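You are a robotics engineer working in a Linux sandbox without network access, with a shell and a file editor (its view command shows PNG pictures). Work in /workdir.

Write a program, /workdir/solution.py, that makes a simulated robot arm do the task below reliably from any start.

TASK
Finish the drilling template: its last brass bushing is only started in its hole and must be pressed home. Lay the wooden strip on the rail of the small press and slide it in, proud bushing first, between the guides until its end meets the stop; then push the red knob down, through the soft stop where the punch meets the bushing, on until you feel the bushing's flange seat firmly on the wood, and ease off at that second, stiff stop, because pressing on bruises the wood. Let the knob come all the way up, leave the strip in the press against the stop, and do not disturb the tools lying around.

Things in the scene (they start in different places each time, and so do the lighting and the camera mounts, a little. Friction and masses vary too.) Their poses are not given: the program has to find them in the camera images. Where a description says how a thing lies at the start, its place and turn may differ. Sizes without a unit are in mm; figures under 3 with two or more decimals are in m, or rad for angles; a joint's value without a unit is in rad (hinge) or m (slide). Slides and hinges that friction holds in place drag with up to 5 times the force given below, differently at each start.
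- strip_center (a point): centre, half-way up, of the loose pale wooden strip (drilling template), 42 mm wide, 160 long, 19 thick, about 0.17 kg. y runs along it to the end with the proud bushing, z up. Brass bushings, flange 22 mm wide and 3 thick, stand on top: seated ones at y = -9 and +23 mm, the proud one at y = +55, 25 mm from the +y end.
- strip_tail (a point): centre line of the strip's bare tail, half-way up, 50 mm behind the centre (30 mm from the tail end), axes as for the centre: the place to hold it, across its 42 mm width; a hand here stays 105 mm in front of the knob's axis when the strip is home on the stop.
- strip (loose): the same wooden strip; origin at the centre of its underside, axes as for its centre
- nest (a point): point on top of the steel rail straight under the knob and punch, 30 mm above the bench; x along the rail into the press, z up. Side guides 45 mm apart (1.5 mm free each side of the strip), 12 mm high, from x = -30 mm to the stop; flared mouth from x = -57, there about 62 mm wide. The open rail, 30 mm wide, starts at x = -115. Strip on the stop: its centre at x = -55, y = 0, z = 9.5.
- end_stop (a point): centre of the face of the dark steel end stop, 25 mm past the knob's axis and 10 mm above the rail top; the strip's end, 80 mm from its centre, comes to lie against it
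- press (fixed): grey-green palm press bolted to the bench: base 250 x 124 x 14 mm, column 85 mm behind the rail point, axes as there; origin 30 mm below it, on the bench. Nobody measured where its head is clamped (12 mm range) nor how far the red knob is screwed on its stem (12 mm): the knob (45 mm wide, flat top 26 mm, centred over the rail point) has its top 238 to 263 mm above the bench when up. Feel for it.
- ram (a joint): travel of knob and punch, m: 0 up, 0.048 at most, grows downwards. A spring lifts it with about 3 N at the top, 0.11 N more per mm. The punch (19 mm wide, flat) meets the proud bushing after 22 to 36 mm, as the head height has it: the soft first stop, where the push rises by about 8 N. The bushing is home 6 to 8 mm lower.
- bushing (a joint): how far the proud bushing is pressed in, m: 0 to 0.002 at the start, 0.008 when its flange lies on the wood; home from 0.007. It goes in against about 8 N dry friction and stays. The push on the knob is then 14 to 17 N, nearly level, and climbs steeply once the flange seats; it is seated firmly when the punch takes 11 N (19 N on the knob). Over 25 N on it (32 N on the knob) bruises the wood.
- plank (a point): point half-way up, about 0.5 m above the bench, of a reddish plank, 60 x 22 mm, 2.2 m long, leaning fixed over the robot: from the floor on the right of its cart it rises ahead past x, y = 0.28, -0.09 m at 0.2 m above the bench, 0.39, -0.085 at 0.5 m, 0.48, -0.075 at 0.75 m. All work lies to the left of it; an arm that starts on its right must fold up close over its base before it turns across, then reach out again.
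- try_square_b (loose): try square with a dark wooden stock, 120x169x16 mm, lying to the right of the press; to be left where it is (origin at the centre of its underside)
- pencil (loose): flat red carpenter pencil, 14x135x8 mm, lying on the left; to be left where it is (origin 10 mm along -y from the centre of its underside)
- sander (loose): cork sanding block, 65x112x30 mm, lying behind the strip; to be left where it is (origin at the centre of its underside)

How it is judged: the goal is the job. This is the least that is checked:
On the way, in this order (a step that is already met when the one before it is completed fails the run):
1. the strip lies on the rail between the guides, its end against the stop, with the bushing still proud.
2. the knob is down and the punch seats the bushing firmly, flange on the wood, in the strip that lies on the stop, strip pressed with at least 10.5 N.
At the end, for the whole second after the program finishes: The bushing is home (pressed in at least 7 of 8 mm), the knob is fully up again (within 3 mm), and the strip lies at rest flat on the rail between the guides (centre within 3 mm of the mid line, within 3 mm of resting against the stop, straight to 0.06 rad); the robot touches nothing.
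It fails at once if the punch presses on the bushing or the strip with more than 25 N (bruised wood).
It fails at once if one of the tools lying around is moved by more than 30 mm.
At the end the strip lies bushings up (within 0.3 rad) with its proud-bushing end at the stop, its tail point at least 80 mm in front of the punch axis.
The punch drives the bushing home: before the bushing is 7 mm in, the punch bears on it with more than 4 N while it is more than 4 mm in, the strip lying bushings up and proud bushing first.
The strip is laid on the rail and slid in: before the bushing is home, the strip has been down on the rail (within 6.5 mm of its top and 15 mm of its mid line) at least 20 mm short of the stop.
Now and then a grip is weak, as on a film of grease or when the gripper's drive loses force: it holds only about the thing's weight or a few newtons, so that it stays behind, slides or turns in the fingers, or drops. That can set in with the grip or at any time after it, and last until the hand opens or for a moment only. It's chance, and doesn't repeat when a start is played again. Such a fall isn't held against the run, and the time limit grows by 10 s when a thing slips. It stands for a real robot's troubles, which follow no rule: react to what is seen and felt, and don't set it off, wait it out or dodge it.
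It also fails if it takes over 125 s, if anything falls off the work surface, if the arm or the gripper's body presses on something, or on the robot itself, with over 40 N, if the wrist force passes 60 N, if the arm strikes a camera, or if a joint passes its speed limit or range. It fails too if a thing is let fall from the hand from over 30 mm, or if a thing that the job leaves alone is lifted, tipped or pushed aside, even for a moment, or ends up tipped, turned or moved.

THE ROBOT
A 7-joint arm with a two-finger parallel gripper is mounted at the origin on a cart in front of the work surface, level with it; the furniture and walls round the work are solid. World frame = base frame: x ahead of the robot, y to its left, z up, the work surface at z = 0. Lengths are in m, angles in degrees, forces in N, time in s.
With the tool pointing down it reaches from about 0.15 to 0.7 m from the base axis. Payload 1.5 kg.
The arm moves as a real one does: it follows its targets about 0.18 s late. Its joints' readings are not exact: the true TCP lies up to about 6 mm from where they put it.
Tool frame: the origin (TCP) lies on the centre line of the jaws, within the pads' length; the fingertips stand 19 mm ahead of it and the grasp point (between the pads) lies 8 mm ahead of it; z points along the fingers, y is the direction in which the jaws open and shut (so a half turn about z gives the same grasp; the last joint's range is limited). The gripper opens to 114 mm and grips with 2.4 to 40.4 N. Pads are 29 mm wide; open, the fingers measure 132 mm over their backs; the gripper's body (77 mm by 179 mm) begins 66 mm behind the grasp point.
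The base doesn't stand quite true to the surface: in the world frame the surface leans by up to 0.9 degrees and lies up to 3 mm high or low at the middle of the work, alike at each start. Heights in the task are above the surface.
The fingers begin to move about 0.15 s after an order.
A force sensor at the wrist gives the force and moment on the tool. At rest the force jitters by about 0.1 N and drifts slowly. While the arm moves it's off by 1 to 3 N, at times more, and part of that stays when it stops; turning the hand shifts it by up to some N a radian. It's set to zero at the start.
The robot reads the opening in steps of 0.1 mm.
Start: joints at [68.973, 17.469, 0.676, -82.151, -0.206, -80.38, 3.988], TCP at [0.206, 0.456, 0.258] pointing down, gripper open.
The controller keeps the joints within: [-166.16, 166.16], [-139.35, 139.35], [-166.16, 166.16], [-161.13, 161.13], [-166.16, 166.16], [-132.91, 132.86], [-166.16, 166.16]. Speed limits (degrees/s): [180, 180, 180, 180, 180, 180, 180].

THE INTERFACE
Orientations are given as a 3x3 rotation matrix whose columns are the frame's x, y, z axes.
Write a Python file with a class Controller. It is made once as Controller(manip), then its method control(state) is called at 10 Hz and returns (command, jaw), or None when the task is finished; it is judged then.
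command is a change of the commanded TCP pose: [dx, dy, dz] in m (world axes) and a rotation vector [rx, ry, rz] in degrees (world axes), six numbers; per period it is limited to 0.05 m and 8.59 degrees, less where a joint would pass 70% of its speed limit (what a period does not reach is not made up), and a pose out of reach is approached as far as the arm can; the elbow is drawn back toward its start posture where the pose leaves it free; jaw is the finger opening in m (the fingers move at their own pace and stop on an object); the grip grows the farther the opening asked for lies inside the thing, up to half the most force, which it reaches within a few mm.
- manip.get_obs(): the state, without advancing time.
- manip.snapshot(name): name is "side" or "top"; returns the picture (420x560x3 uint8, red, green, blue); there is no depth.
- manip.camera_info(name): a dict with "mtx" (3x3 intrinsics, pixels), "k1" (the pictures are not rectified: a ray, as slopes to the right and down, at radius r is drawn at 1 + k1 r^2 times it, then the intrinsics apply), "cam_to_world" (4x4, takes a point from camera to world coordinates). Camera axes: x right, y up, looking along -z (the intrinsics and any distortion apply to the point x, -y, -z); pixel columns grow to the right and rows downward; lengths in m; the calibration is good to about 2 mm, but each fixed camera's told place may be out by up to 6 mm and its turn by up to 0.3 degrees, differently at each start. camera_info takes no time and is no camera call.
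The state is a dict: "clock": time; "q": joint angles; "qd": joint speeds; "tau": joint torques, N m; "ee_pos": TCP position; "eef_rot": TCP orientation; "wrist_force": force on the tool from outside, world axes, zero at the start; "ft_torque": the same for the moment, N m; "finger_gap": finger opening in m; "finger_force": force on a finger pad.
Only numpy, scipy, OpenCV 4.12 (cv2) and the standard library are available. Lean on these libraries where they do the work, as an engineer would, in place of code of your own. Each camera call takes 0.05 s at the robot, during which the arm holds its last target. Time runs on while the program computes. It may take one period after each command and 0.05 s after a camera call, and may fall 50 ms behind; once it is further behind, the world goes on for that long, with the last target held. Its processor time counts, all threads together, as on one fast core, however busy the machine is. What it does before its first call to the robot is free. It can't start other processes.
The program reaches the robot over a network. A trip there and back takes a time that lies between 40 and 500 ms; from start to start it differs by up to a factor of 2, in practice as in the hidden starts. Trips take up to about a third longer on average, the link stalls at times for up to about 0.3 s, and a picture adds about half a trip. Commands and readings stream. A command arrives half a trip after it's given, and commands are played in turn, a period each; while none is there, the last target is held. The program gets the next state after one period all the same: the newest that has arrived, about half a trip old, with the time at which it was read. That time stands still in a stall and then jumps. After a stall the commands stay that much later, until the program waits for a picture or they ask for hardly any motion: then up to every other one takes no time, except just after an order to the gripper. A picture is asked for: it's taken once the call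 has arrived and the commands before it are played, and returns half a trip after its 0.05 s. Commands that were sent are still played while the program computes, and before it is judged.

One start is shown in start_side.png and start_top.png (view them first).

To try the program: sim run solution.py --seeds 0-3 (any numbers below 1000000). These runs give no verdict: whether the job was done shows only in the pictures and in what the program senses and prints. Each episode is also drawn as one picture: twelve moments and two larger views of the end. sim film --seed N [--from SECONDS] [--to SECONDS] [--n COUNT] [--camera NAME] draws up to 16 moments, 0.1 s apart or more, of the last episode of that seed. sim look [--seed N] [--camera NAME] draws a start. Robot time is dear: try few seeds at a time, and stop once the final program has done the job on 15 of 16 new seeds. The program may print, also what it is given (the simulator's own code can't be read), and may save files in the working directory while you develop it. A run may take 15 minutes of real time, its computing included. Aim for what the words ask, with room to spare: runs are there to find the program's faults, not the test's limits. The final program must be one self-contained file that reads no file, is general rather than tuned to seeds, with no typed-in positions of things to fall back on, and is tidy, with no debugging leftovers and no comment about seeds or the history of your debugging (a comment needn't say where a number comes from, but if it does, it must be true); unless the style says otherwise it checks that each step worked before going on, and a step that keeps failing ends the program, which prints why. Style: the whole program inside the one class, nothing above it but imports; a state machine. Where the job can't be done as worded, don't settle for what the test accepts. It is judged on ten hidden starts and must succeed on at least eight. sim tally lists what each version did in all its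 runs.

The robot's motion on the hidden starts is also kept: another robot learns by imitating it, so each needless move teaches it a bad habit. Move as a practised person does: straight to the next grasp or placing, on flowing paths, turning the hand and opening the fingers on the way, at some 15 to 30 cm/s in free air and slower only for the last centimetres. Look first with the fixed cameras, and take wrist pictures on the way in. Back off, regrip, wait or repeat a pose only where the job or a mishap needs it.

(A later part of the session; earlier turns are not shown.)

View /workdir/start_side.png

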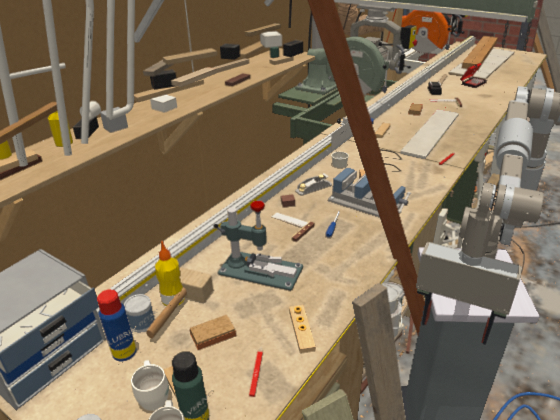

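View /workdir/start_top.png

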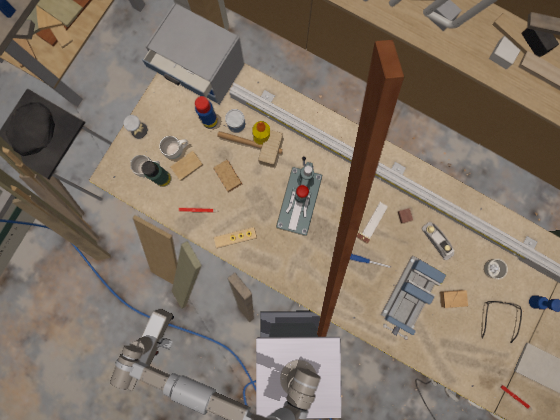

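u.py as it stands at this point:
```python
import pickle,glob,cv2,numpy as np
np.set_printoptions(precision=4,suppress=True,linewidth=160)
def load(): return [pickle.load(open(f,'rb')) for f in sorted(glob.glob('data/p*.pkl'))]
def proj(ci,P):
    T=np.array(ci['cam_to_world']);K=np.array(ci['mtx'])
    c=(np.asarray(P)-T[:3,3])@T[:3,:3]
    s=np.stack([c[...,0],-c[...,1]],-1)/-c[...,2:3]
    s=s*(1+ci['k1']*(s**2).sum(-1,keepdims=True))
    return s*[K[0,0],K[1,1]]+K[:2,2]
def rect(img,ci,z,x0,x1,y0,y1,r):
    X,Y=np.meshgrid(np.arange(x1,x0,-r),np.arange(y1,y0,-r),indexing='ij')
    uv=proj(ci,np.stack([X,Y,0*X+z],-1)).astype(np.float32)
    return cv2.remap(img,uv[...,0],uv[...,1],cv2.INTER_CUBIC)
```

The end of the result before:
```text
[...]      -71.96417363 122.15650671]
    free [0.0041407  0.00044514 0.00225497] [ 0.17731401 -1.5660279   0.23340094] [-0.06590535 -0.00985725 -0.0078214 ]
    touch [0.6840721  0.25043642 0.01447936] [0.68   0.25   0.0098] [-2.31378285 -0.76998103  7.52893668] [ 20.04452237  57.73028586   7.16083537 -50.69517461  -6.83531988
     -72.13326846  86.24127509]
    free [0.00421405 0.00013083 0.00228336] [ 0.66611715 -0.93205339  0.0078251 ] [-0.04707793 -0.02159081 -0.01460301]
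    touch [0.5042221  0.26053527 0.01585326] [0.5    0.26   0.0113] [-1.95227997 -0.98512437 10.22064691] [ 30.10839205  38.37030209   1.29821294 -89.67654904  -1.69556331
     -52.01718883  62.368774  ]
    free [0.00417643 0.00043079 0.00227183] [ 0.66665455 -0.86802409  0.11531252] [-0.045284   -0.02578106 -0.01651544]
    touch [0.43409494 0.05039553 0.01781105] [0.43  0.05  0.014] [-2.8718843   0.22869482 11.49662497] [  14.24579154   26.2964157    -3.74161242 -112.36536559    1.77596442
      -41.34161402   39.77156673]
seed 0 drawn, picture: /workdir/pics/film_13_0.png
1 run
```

```bash
cd /workdir; cat > z.py <<'E'
from u import *
from scipy.spatial.transform import Rotation as Ro
L=pickle.load(open('probe2.pkl','rb'))
for i,(st,p,R) in enumerate(L):
    if i<125 and (i<12 or i>40 or i%3==0) or 385<i<432:print(i,round(st['clock'],2),(p*1000).round(1),((st['ee_pos']-p)*1000).round(1),Ro.from_matrix(st['eef_rot']@R.T).as_rotvec(degrees=True).round(2),st['wrist_force'].round(1),st['ft_torque'].round(3),round(st['finger_gap'],4),round(st['finger_force'],1))
E
python3 z.py
```

View /workdir/pics/film_13_0.png

```text
0 0.0 [203.4 455.  255. ] [-1.4  0.2  0.4] [0.   0.   0.49] [0. 0. 0.] [-0.002 -0.002 -0.004] 0.1142 0.0
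1 0.0 [207.4 454.5 253.8] [-5.4  0.6  1.7] [0.   0.01 1.93] [0. 0. 0.] [-0.002 -0.002 -0.004] 0.1142 0.0
2 0.06 [213.8 453.7 251.7] [-11.8   1.4   3.8] [0.01 0.02 4.21] [0.2 0.  0.1] [-0.01  -0.002  0.006] 0.1142 0.0
3 0.17 [222.4 452.7 248.9] [-20.4   2.4   6.6] [0.02 0.03 7.27] [0.  0.1 0.1] [-0.007  0.     0.009] 0.1142 0.0
4 0.27 [233.  451.5 245.6] [-31.    3.7   9.9] [ 0.03  0.05 11.  ] [-0.  -0.2 -0.1] [-0.001  0.005 -0.004] 0.1142 0.0
5 0.36 [245.2 450.  241.6] [-42.5   4.9  13.9] [ 0.05  0.01 15.01] [-0.7  0.4  0.3] [ 0.01   0.021 -0.003] 0.1104 0.0
6 0.46 [259.  448.4 237.2] [-52.2   5.4  19.2] [ 0.1  -0.14 18.73] [-0.3 -0.1  0.4] [-0.007  0.026  0.009] 0.1002 0.0
7 0.58 [274.  446.7 232.4] [-58.7   6.8  23. ] [ 0.18 -0.36 21.63] [-1.4  0.2 -0.6] [-0.007  0.017  0.001] 0.0862 0.0
8 0.67 [290.  444.8 227.3] [-68.    8.3  25.9] [ 0.17 -0.36 25.08] [-0.4  0.6  0.5] [-0.002  0.028 -0.001] 0.0768 0.0
9 0.78 [306.9 442.8 221.9] [-73.6   9.   27.5] [ 0.11 -0.34 27.11] [-1.2  0.2  0.2] [ 0.009  0.013 -0.004] 0.0636 0.0
10 0.86 [324.3 440.7 216.3] [-82.5  10.1  30.3] [ 0.07 -0.32 30.3 ] [ 0.4 -1.3  0. ] [-0.009  0.007 -0.   ] 0.0551 0.0
11 0.94 [342.1 438.6 210.6] [-89.8  11.   32.6] [ 0.04 -0.29 32.89] [-0.6 -1.1 -0.7] [-0.01   0.014 -0.003] 0.0457 0.0
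12 1.08 [359.9 436.5 204.9] [-87.7  10.9  31.9] [-0.02 -0.28 32.07] [-0.   1.   0.4] [-0.008 -0.008 -0.007] 0.0297 0.0
15 1.36 [411.9 430.4 188.2] [-95.1  11.9  34.3] [-0.14 -0.2  34.44] [ 0.3  1.5 -1. ] [-0.011 -0.016  0.007] 0.0015 0.0
18 1.65 [456.7 425.1 173.9] [-88.5  11.3  32.3] [-0.25 -0.12 32.1 ] [0.8 0.4 1.1] [-0.03  -0.024 -0.015] 0.0005 0.0
21 1.99 [488.2 421.4 163.8] [-61.7   8.4  23.8] [-0.3  -0.12 22.73] [ 0.9 -0.3  0.2] [-0.042 -0.027 -0.006] 0.0005 0.0
24 2.27 [500. 420. 160.] [-33.6   3.   15.4] [-0.38 -0.11 13.21] [ 0.6 -0.8  0.7] [-0.064 -0.013 -0.019] 0.0005 0.0
27 2.56 [508.3 421.  153.8] [-12.8  -2.9  12.7] [-0.45 -0.17  7.17] [ 0.7 -1.2  0.4] [-0.059 -0.034 -0.018] 0.0005 0.0
30 2.87 [528.2 423.5 138.9] [-23.3  -4.3  23.5] [-0.45 -0.05 13.5 ] [ 0.4 -1.6  0.2] [-0.06  -0.022 -0.02 ] 0.0005 0.0
33 3.17 [551.8 426.5 121.1] [-38.9  -2.6  33.2] [-0.46  0.04 20.5 ] [ 0.2 -1.6 -0.5] [-0.065 -0.002 -0.018] 0.0005 0.0
36 3.45 [571.7 429.  106.2] [-40.7  -2.6  34.4] [-0.48  0.11 21.46] [ 0.1 -1.5  0.7] [-0.063  0.007 -0.014] 0.0005 0.0
39 3.77 [580. 430. 100.] [-23.8  -0.7  21.7] [-0.48  0.18 13.06] [ 0.5 -2.1  0.4] [-0.076 -0.011 -0.011] 0.0005 0.0
41 3.97 [580.  430.   92.3] [-10.6   0.4  19.6] [-0.44  0.23  6.57] [ 0.1 -1.7 -0.5] [-0.068 -0.013 -0.02 ] 0.0005 0.0
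42 4.08 [580. 430.  84.] [-4.2  0.  23.5] [-0.43  0.25  3.63] [ 0.6 -2.   0.5] [-0.072 -0.011 -0.011] 0.0005 0.0
43 4.17 [580. 430.  74.] [ 0.3 -0.8 30.8] [-0.49  0.22  1.75] [ 0.4 -2.8 -0.1] [-0.099 -0.025 -0.012] 0.0005 0.0
44 4.27 [580. 430.  63.] [ 2.3  0.1 39.9] [-0.42  0.25  0.59] [ 0.4 -2.   0.1] [-0.067 -0.006 -0.016] 0.0005 0.0
45 4.34 [580. 430.  52.] [ 3.1  0.2 49.7] [-0.43  0.26  0.15] [-0.  -1.8 -0.3] [-0.074  0.002 -0.017] 0.0005 0.0
46 4.48 [580. 430.  42.] [ 5.6  2.  56.9] [-0.16 -0.09 -0.15] [ 0.2 -1.3  0.4] [-0.06  -0.029 -0.012] 0.0005 0.0
47 4.58 [580.  430.   33.7] [ 5.9  2.2 59. ] [-0.13 -0.12 -0.21] [ 0.3 -1.4 -0.2] [-0.077 -0.006 -0.011] 0.0005 0.0
48 4.68 [580.  430.   28.1] [ 4.4  0.9 54.3] [-0.37  0.19 -0.24] [-0.3 -2.9  0.7] [-0.076  0.004 -0.024] 0.0005 0.0
49 4.78 [580. 430.  26.] [ 4.4  0.8 46.6] [-0.38  0.2  -0.25] [-0.2 -2.3  0.2] [-0.075 -0.011 -0.011] 0.0005 0.0
50 4.88 [580. 430.  26.] [ 4.1  0.5 34.9] [-0.43  0.26 -0.26] [ 0.4 -2.3  0.4] [-0.09   0.01  -0.021] 0.0005 0.0
51 4.97 [580. 430.  26.] [ 4.   0.4 26.1] [-0.43  0.27 -0.26] [ 0.4 -1.8  0.3] [-0.086  0.008 -0.013] 0.0005 0.0
52 5.08 [580. 430.  26.] [ 4.   0.4 15.4] [-0.44  0.27 -0.26] [ 0.2 -1.9 -0.8] [-0.071  0.004 -0.011] 0.0005 0.0
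53 5.18 [580. 430.  26.] [3.9 0.3 8.6] [-0.44  0.27 -0.26] [ 0.1 -2.5 -0.6] [-0.08   0.013 -0.012] 0.0005 0.0
54 5.28 [580. 430.  26.] [4.  0.3 4.8] [-0.43  0.26 -0.26] [ 0.1 -2.1 -0.3] [-0.072  0.001 -0.01 ] 0.0005 0.0
55 5.39 [580. 430.  26.] [4.1 0.4 3. ] [-0.42  0.23 -0.26] [-0.  -1.5 -0.1] [-0.071 -0.006 -0.01 ] 0.0005 0.0
56 5.48 [580. 430.  26.] [4.1 0.3 2. ] [-0.43  0.25 -0.26] [ 0.1 -1.8  0. ] [-0.074  0.001 -0.007] 0.0005 0.0
57 5.54 [580. 430.  26.] [4.  0.3 1.6] [-0.44  0.27 -0.26] [ 0.3 -1.9 -0.1] [-0.085 -0.009 -0.021] 0.0005 0.0
58 5.69 [580.  430.   25.7] [3.8 0.2 0.7] [-0.49  0.33 -0.26] [ 0.1 -1.8  0.2] [-0.081  0.002 -0.011] 0.0005 0.0
59 5.78 [580.  430.   25.4] [3.7 0.1 0.4] [-0.52  0.36 -0.26] [ 0.2 -2.   0.1] [-0.075  0.003 -0.017] 0.0005 0.0
60 5.88 [580.  430.   25.1] [ 3.6 -0.   0.1] [-0.55  0.4  -0.26] [ 0.3 -1.9  0.2] [-0.077 -0.01  -0.016] 0.0005 0.0
61 5.97 [580.  430.   24.8] [ 3.5 -0.1 -0.1] [-0.57  0.43 -0.26] [ 0.4 -1.9  0.2] [-0.079 -0.012 -0.021] 0.0005 0.0
62 6.06 [580.  430.   24.5] [ 3.5 -0.   0.5] [-0.56  0.42 -0.26] [ 0.3 -1.6 -0. ] [-0.072  0.001 -0.001] 0.0005 0.0
63 6.17 [580.  430.   24.2] [3.8 0.2 2. ] [-0.49  0.33 -0.26] [ 0.1 -1.7  0.2] [-0.067 -0.001 -0.018] 0.0005 0.0
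64 6.29 [580.  430.   23.9] [4.  0.3 2.9] [-0.44  0.27 -0.26] [ 0.  -2.1 -0.1] [-0.069 -0.    -0.02 ] 0.0005 0.0
65 6.38 [580.  430.   23.6] [4.  0.4 3.3] [-0.43  0.25 -0.26] [ 0.2 -1.6 -0.2] [-0.074 -0.01  -0.023] 0.0005 0.0
66 6.48 [580.  430.   23.3] [4.1 0.4 3.6] [-0.41  0.24 -0.26] [ 0.1 -1.6 -0.1] [-0.082 -0.003 -0.011] 0.0005 0.0
67 6.58 [580. 430.  23.] [4.1 0.4 3.7] [-0.41  0.23 -0.26] [ 0.1 -1.7 -0.2] [-0.087  0.004 -0.009] 0.0005 0.0
68 6.68 [580.  430.   22.7] [4.1 0.4 3.7] [-0.41  0.23 -0.26] [ 0.6 -1.8 -0.1] [-0.067 -0.002 -0.01 ] 0.0005 0.0
69 6.78 [580.  430.   22.4] [4.1 0.4 3.7] [-0.41  0.23 -0.26] [ 0.  -1.5 -0. ] [-0.076  0.007 -0.017] 0.0005 0.0
70 6.88 [580.  430.   22.1] [4.1 0.4 3.8] [-0.41  0.23 -0.26] [ 0.1 -1.8 -0. ] [-0.071 -0.008 -0.014] 0.0005 0.0
71 6.97 [580.  430.   21.8] [4.1 0.4 3.8] [-0.41  0.23 -0.26] [-0.1 -1.7 -0.1] [-0.077  0.001 -0.017] 0.0005 0.0
72 7.09 [580.  430.   21.5] [4.1 0.4 3.7] [-0.41  0.23 -0.26] [-0.2 -1.4 -0.1] [-0.065 -0.001 -0.017] 0.0005 0.0
73 7.17 [580.  430.   21.2] [4.1 0.4 3.7] [-0.41  0.23 -0.26] [-0.1 -1.3 -0.1] [-0.078  0.01  -0.013] 0.0005 0.0
74 7.25 [580.  430.   20.9] [4.1 0.4 3.8] [-0.41  0.23 -0.26] [-0.  -1.6 -0.3] [-0.06  -0.    -0.009] 0.0005 0.0
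75 7.38 [580.  430.   20.6] [4.1 0.4 3.7] [-0.41  0.23 -0.26] [ 0.6 -1.6 -0.1] [-0.086 -0.006 -0.015] 0.0005 0.0
76 7.47 [580.  430.   20.3] [4.1 0.4 3.7] [-0.41  0.23 -0.26] [ 0.3 -1.6 -0.2] [-0.081  0.002 -0.011] 0.0005 0.0
77 7.58 [580. 430.  20.] [4.1 0.4 3.7] [-0.41  0.23 -0.26] [ 0.5 -1.6 -0. ] [-0.081  0.001 -0.013] 0.0005 0.0
78 7.68 [580.  430.   19.7] [4.1 0.4 3.7] [-0.41  0.23 -0.26] [ 0.1 -1.7  0. ] [-0.07  -0.005 -0.016] 0.0005 0.0
79 7.79 [580.  430.   19.4] [4.1 0.4 3.7] [-0.41  0.23 -0.26] [ 0.4 -1.4 -0.2] [-0.074  0.003 -0.014] 0.0005 0.0
80 7.87 [580.  430.   19.1] [4.1 0.4 3.8] [-0.41  0.23 -0.26] [ 0.3 -1.6  0. ] [-0.072 -0.006 -0.014] 0.0005 0.0
81 7.97 [580.  430.   18.8] [4.1 0.4 3.7] [-0.41  0.23 -0.26] [ 0.1 -1.7 -0.2] [-0.072 -0.013 -0.021] 0.0005 0.0
82 8.08 [580.  430.   18.5] [4.1 0.4 3.7] [-0.41  0.23 -0.26] [ 0.5 -1.5 -0. ] [-0.074 -0.009 -0.019] 0.0005 0.0
83 8.18 [580.  430.   18.2] [4.1 0.4 3.7] [-0.41  0.23 -0.26] [ 0.3 -1.7  0. ] [-0.077 -0.    -0.011] 0.0005 0.0
84 8.29 [580.  430.   17.9] [4.1 0.4 3.7] [-0.41  0.23 -0.26] [ 0.3 -1.5 -0.1] [-0.08 -0.01 -0.02] 0.0005 0.0
85 8.38 [580.  430.   17.6] [4.1 0.4 3.7] [-0.41  0.23 -0.26] [ 0.  -1.5  0.2] [-0.075 -0.001 -0.003] 0.0005 0.0
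86 8.48 [580.  430.   17.3] [4.1 0.4 3.8] [-0.4   0.23 -0.26] [ 0.2 -1.7  0.2] [-0.08   0.001 -0.01 ] 0.0005 0.0
87 8.58 [580. 430.  17.] [4.1 0.4 3.8] [-0.4   0.23 -0.26] [ 0.2 -1.4 -0. ] [-0.076  0.003 -0.008] 0.0005 0.0
88 8.68 [580.  430.   16.7] [4.1 0.4 3.8] [-0.4   0.22 -0.26] [ 0.1 -1.8 -0.1] [-0.074  0.007 -0.012] 0.0005 0.0
89 8.72 [580.  430.   16.4] [4.1 0.4 4. ] [-0.4   0.22 -0.26] [ 0.4 -1.7  0.1] [-0.079  0.    -0.02 ] 0.0005 0.0
90 8.84 [580.  430.   16.1] [4.1 0.4 4. ] [-0.4   0.22 -0.26] [ 0.2 -1.7  0.1] [-0.082 -0.002 -0.011] 0.0005 0.0
91 8.97 [580.  430.   15.8] [4.1 0.5 4. ] [-0.39  0.21 -0.26] [-0.  -1.9  0.2] [-0.072  0.002 -0.012] 0.0005 0.0
92 9.07 [580.  430.   15.5] [4.1 0.5 4.1] [-0.39  0.21 -0.26] [ 0.1 -1.8  0.2] [-0.084  0.001 -0.013] 0.0005 0.0
93 9.18 [580.  430.   15.2] [4.2 0.5 4.1] [-0.39  0.21 -0.26] [ 0.  -1.8  0.2] [-0.088  0.014 -0.015] 0.0005 0.0
94 9.29 [580.  430.   14.9] [4.2 0.5 4.2] [-0.38  0.2  -0.26] [ 0.3 -1.8 -0.1] [-0.077  0.003 -0.018] 0.0005 0.0
95 9.39 [580.  430.   14.6] [4.2 0.5 4.3] [-0.38  0.19 -0.26] [-0.1 -1.5  0.2] [-0.076  0.008 -0.019] 0.0005 0.0
96 9.45 [580.  430.   14.3] [4.2 0.5 4.4] [-0.38  0.19 -0.26] [ 0.2 -1.7  0. ] [-0.078  0.001 -0.007] 0.0005 0.0
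97 9.59 [580. 430.  14.] [4.2 0.5 4.5] [-0.37  0.18 -0.26] [ 0.3 -1.8  0.1] [-0.088  0.01  -0.014] 0.0005 0.0
98 9.68 [580.  430.   13.7] [4.3 0.5 4.6] [-0.37  0.18 -0.26] [ 0.2 -1.9  0. ] [-0.085  0.006 -0.014] 0.0005 0.0
99 9.78 [580.  430.   13.4] [4.3 0.6 4.7] [-0.36  0.17 -0.26] [ 0.1 -1.9 -0.1] [-0.088  0.005 -0.019] 0.0005 0.0
100 9.86 [580.  430.   13.1] [4.3 0.6 4.8] [-0.36  0.16 -0.26] [-0.2 -1.9 -0. ] [-0.083 -0.    -0.027] 0.0005 0.0
101 9.99 [580.  430.   12.8] [4.3 0.6 4.9] [-0.35  0.16 -0.26] [ 0.  -1.7  0.1] [-0.087  0.001 -0.015] 0.0005 0.0
102 10.05 [580.  430.   12.5] [4.3 0.6 5.1] [-0.35  0.15 -0.26] [ 0.  -1.9 -0. ] [-0.083  0.018 -0.017] 0.0005 0.0
103 10.18 [580.  430.   12.2] [4.4 0.6 5.1] [-0.34  0.14 -0.26] [ 0.2 -1.8 -0. ] [-0.085  0.008 -0.018] 0.0005 0.0
104 10.25 [580.  430.   11.9] [4.4 0.6 5.3] [-0.34  0.14 -0.26] [-0.2 -1.8  0.4] [-0.091  0.008 -0.02 ] 0.0005 0.0
105 10.37 [580.  430.   11.6] [4.4 0.7 5.4] [-0.33  0.13 -0.26] [-0.1 -1.9  0.2] [-0.089  0.007 -0.03 ] 0.0005 0.0
106 10.47 [580.  430.   11.3] [4.5 0.7 5.5] [-0.33  0.12 -0.26] [ 0.3 -2.   0.4] [-0.084 -0.001 -0.014] 0.0005 0.0
107 10.58 [580. 430.  11.] [4.3 0.6 4.8] [-0.35  0.16 -0.26] [ 0.2 -1.8  0.1] [-0.093  0.    -0.01 ] 0.0005 0.0
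108 10.66 [580.  430.   10.7] [4.2 0.5 4.5] [-0.37  0.19 -0.26] [ 0.6 -2.1  0.2] [-0.079  0.007 -0.029] 0.0005 0.0
109 10.78 [580.  430.   10.4] [4.1 0.5 4. ] [-0.39  0.21 -0.26] [-0.1 -2.1  0.2] [-0.081 -0.004 -0.019] 0.0005 0.0
110 10.89 [580.  430.   10.1] [4.1 0.4 3.9] [-0.4   0.22 -0.26] [ 0.1 -1.8  0.7] [-0.09   0.02  -0.022] 0.0005 0.0
111 10.95 [580.  430.    9.8] [4.1 0.5 4.2] [-0.4   0.22 -0.26] [ 0.  -1.7  0.9] [-0.105  0.06  -0.013] 0.0005 0.4
112 11.08 [580.  430.    9.5] [4.1 0.4 4.5] [-0.4   0.21 -0.26] [-0.4 -2.1  2.1] [-0.129  0.138 -0.026] 0.0005 1.1
113 11.18 [580.  430.    9.2] [4.1 0.5 4.8] [-0.41  0.21 -0.25] [-1.  -2.2  3. ] [-0.194  0.203 -0.017] 0.0005 1.5
114 11.27 [580.  430.    9.2] [4.1 0.5 4.7] [-0.42  0.2  -0.25] [-1.1 -2.3  4.2] [-0.237  0.28  -0.019] 0.0005 2.0
115 11.38 [580.  430.    9.2] [4.1 0.5 4.7] [-0.42  0.19 -0.24] [-1.8 -2.8  6.1] [-0.305  0.392 -0.011] 0.0005 3.0
116 11.47 [580.  430.    9.2] [4.1 0.5 4.7] [-0.44  0.18 -0.23] [-1.7 -2.9  6.5] [-0.337  0.426 -0.01 ] 0.0005 3.3
117 11.58 [580.  430.    9.2] [4.1 0.5 4.7] [-0.44  0.18 -0.23] [-1.9 -3.1  7.3] [-0.363  0.477 -0.027] 0.0005 3.7
118 11.67 [580.  430.    9.2] [4.1 0.5 4.7] [-0.45  0.17 -0.23] [-2.3 -3.4  8. ] [-0.381  0.499 -0.028] 0.0005 3.9
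119 11.75 [580.  430.    9.2] [4.1 0.5 4.7] [-0.45  0.17 -0.23] [-2.1 -3.4  8.2] [-0.396  0.519 -0.02 ] 0.0005 4.1
120 11.88 [580.  430.    9.2] [4.1 0.5 4.7] [-0.45  0.17 -0.23] [-2.4 -3.3  8.5] [-0.408  0.539 -0.019] 0.0005 4.2
121 11.97 [580.  430.    9.2] [4.1 0.5 4.7] [-0.46  0.17 -0.23] [-2.4 -3.1  8.6] [-0.415  0.537 -0.029] 0.0005 4.3
122 12.08 [580.  430.   11.7] [4.1 0.5 2.1] [-0.46  0.17 -0.23] [-2.4 -3.4  9. ] [-0.418  0.55  -0.017] 0.0005 4.4
123 12.19 [580.  430.   18.6] [ 4.1  0.5 -4.8] [-0.46  0.17 -0.23] [-2.3 -3.3  8.9] [-0.418  0.571 -0.026] 0.0005 4.4
124 12.23 [580.  430.   28.8] [  4.1   0.5 -14.9] [-0.46  0.17 -0.23] [-2.3 -3.1  9. ] [-0.425  0.574 -0.018] 0.0005 4.5
386 38.49 [430.   50.   20.9] [4.1 0.4 3.7] [-0.44 -0.16 -0.26] [ 0.8 -1.1  0.3] [-0.048 -0.023 -0.018] 0.0005 0.0
387 38.56 [430.   50.   20.6] [4.1 0.4 3.8] [-0.44 -0.16 -0.26] [ 0.9 -1.3  0.1] [-0.053 -0.022 -0.021] 0.0005 0.0
388 38.67 [430.   50.   20.3] [4.1 0.4 3.8] [-0.44 -0.16 -0.26] [ 0.6 -1.1 -0. ] [-0.037 -0.024 -0.019] 0.0005 0.0
389 38.78 [430.  50.  20.] [4.1 0.4 3.7] [-0.44 -0.16 -0.26] [ 1.  -1.2  0.2] [-0.056 -0.025 -0.016] 0.0005 0.0
390 38.87 [430.   50.   19.7] [4.1 0.4 3.8] [-0.44 -0.16 -0.26] [ 0.7 -1.   0.2] [-0.056 -0.027 -0.006] 0.0005 0.0
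391 38.98 [430.   50.   19.4] [4.1 0.4 3.7] [-0.44 -0.16 -0.26] [ 0.8 -0.9 -0. ] [-0.041 -0.022 -0.005] 0.0005 0.0
392 39.08 [430.   50.   19.1] [4.1 0.4 3.7] [-0.44 -0.16 -0.26] [ 0.9 -0.9  0. ] [-0.044 -0.026 -0.014] 0.0005 0.0
393 39.16 [430.   50.   18.8] [4.1 0.4 3.8] [-0.44 -0.16 -0.26] [ 0.6 -0.9  0. ] [-0.033 -0.019 -0.017] 0.0005 0.0
394 39.23 [430.   50.   18.5] [4.1 0.4 3.9] [-0.44 -0.16 -0.26] [ 0.3 -0.7  0.1] [-0.036 -0.016 -0.007] 0.0005 0.0
395 39.38 [430.   50.   18.2] [4.1 0.4 3.7] [-0.44 -0.16 -0.26] [ 0.6 -0.8  0.3] [-0.042 -0.013 -0.006] 0.0005 0.0
396 39.46 [430.   50.   17.9] [4.1 0.4 3.8] [-0.44 -0.16 -0.26] [ 0.8 -0.7  0.3] [-0.042 -0.02  -0.006] 0.0005 0.0
397 39.55 [430.   50.   17.6] [4.1 0.4 3.8] [-0.44 -0.16 -0.26] [ 0.7 -1.  -0.1] [-0.049 -0.023 -0.009] 0.0005 0.0
398 39.68 [430.   50.   17.3] [4.1 0.4 3.7] [-0.44 -0.16 -0.26] [ 0.8 -0.8  0.6] [-0.033 -0.017 -0.009] 0.0005 0.0
399 39.77 [430.  50.  17.] [4.1 0.4 3.8] [-0.44 -0.16 -0.25] [ 0.6 -0.9  0.4] [-0.04  -0.029 -0.009] 0.0005 0.0
400 39.89 [430.   50.   16.7] [4.1 0.4 3.7] [-0.45 -0.16 -0.25] [ 0.6 -1.   0.3] [-0.044 -0.022 -0.011] 0.0005 0.0
401 39.98 [430.   50.   16.4] [4.1 0.4 3.7] [-0.45 -0.17 -0.25] [ 0.7 -0.9  0. ] [-0.042 -0.026 -0.007] 0.0005 0.0
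402 40.06 [430.   50.   16.1] [4.1 0.4 3.8] [-0.45 -0.16 -0.25] [ 0.6 -0.8 -0. ] [-0.042 -0.03  -0.011] 0.0005 0.0
403 40.15 [430.   50.   15.8] [4.1 0.4 3.8] [-0.45 -0.17 -0.25] [ 0.5 -0.8 -0.1] [-0.041 -0.024 -0.002] 0.0005 0.0
404 40.26 [430.   50.   15.5] [4.1 0.4 3.8] [-0.45 -0.17 -0.25] [ 0.6 -1.   0.2] [-0.041 -0.024 -0.007] 0.0005 0.0
405 40.38 [430.   50.   15.2] [4.1 0.3 3.7] [-0.45 -0.17 -0.25] [ 0.7 -0.9  0. ] [-0.042 -0.03  -0.016] 0.0005 0.0
406 40.48 [430.   50.   14.9] [4.1 0.3 3.8] [-0.45 -0.17 -0.25] [ 0.6 -1.1  0.2] [-0.047 -0.023 -0.008] 0.0005 0.0
407 40.58 [430.   50.   14.6] [4.1 0.3 3.7] [-0.45 -0.17 -0.25] [ 0.7 -1.   0. ] [-0.032 -0.019 -0.015] 0.0005 0.0
408 40.63 [430.   50.   14.3] [4.1 0.4 3.9] [-0.45 -0.17 -0.26] [ 0.5 -0.8  0.4] [-0.034 -0.032 -0.013] 0.0005 0.0
409 40.76 [430.  50.  14.] [4.1 0.4 4. ] [-0.45 -0.16 -0.27] [ 0.5 -0.9  1.7] [-0.036  0.049 -0.011] 0.0005 0.8
410 40.87 [430.  50.  14.] [4.1 0.4 3.9] [-0.45 -0.16 -0.27] [-0.2 -0.4  3.7] [-0.022  0.17  -0.014] 0.0005 1.8
411 40.97 [430.  50.  14.] [4.1 0.4 3.9] [-0.45 -0.15 -0.27] [-0.8 -0.8  6.1] [-0.007  0.325 -0.011] 0.0005 3.0
412 41.08 [430.  50.  14.] [4.1 0.4 3.9] [-0.45 -0.15 -0.24] [-1.3 -0.9  7.9] [-0.032  0.424 -0.001] 0.0005 3.9
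413 41.12 [430.  50.  14.] [4.1 0.4 3.8] [-0.45 -0.15 -0.24] [-1.5 -0.7  8.7] [-0.023  0.463 -0.016] 0.0005 4.2
414 41.27 [430.  50.  14.] [4.1 0.4 3.8] [-0.46 -0.14 -0.22] [-1.7 -0.7 10.4] [-0.022  0.567 -0.011] 0.0005 5.1
415 41.37 [430.  50.  14.] [4.1 0.4 3.8] [-0.46 -0.15 -0.21] [-2.  -0.9 11. ] [-0.051  0.6   -0.01 ] 0.0005 5.5
416 41.48 [430.  50.  14.] [4.1 0.4 3.8] [-0.46 -0.15 -0.21] [-1.8 -0.5 11.4] [-0.053  0.608 -0.002] 0.0005 5.6
417 41.56 [430.  50.  14.] [4.1 0.4 3.8] [-0.46 -0.15 -0.21] [-2.  -1.  11.6] [-0.037  0.607 -0.006] 0.0005 5.7
418 41.68 [430.   50.   16.4] [4.1 0.4 1.4] [-0.46 -0.15 -0.21] [-2.2 -0.6 11.6] [-0.033  0.616 -0.015] 0.0005 5.7
419 41.77 [430.   50.   22.9] [ 4.1  0.4 -5.1] [-0.46 -0.15 -0.21] [-2.  -1.  11.5] [-0.037  0.6   -0.012] 0.0005 5.7
420 41.88 [430.   50.   32.6] [  4.1   0.4 -14.8] [-0.46 -0.15 -0.21] [-1.8 -0.9 11.5] [-0.033  0.616 -0.008] 0.0005 5.7
421 41.99 [430.   50.   44.3] [  4.1   0.4 -26.5] [-0.46 -0.15 -0.21] [-2.  -0.8 11.7] [-0.048  0.607 -0.013] 0.0005 5.7
422 42.08 [430.  50.  57.] [  4.1   0.4 -39.2] [-0.46 -0.15 -0.21] [-1.8 -1.  11.4] [-0.042  0.606 -0.017] 0.0005 5.7
423 42.18 [430.   50.   69.7] [  4.1   0.4 -51.9] [-0.47 -0.14 -0.21] [-0.1 -1.   8.6] [-0.037  0.22  -0.008] 0.0005 4.2
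424 42.27 [430.   50.   81.4] [  3.7   0.3 -62.6] [-0.45 -0.13 -0.24] [ 2.  -1.9 -0.6] [-0.08  -0.107 -0.012] 0.0005 0.0
425 42.38 [430.   50.   91.1] [ -0.3  -0.1 -65. ] [-0.5   0.58 -0.26] [-0.5 -1.2 -0.9] [-0.065  0.043 -0.007] 0.0005 0.0
426 42.48 [430.   50.   97.6] [  2.4   0.5 -60.2] [-0.43  0.17 -0.24] [ 0.7 -2.  -0.4] [-0.036 -0.021 -0.004] 0.0005 0.0
427 42.58 [430.  50. 100.] [  4.    0.6 -51. ] [-0.4  -0.11 -0.24] [ 0.2 -1.4 -0.2] [-0.062 -0.028 -0.022] 0.0005 0.0
```

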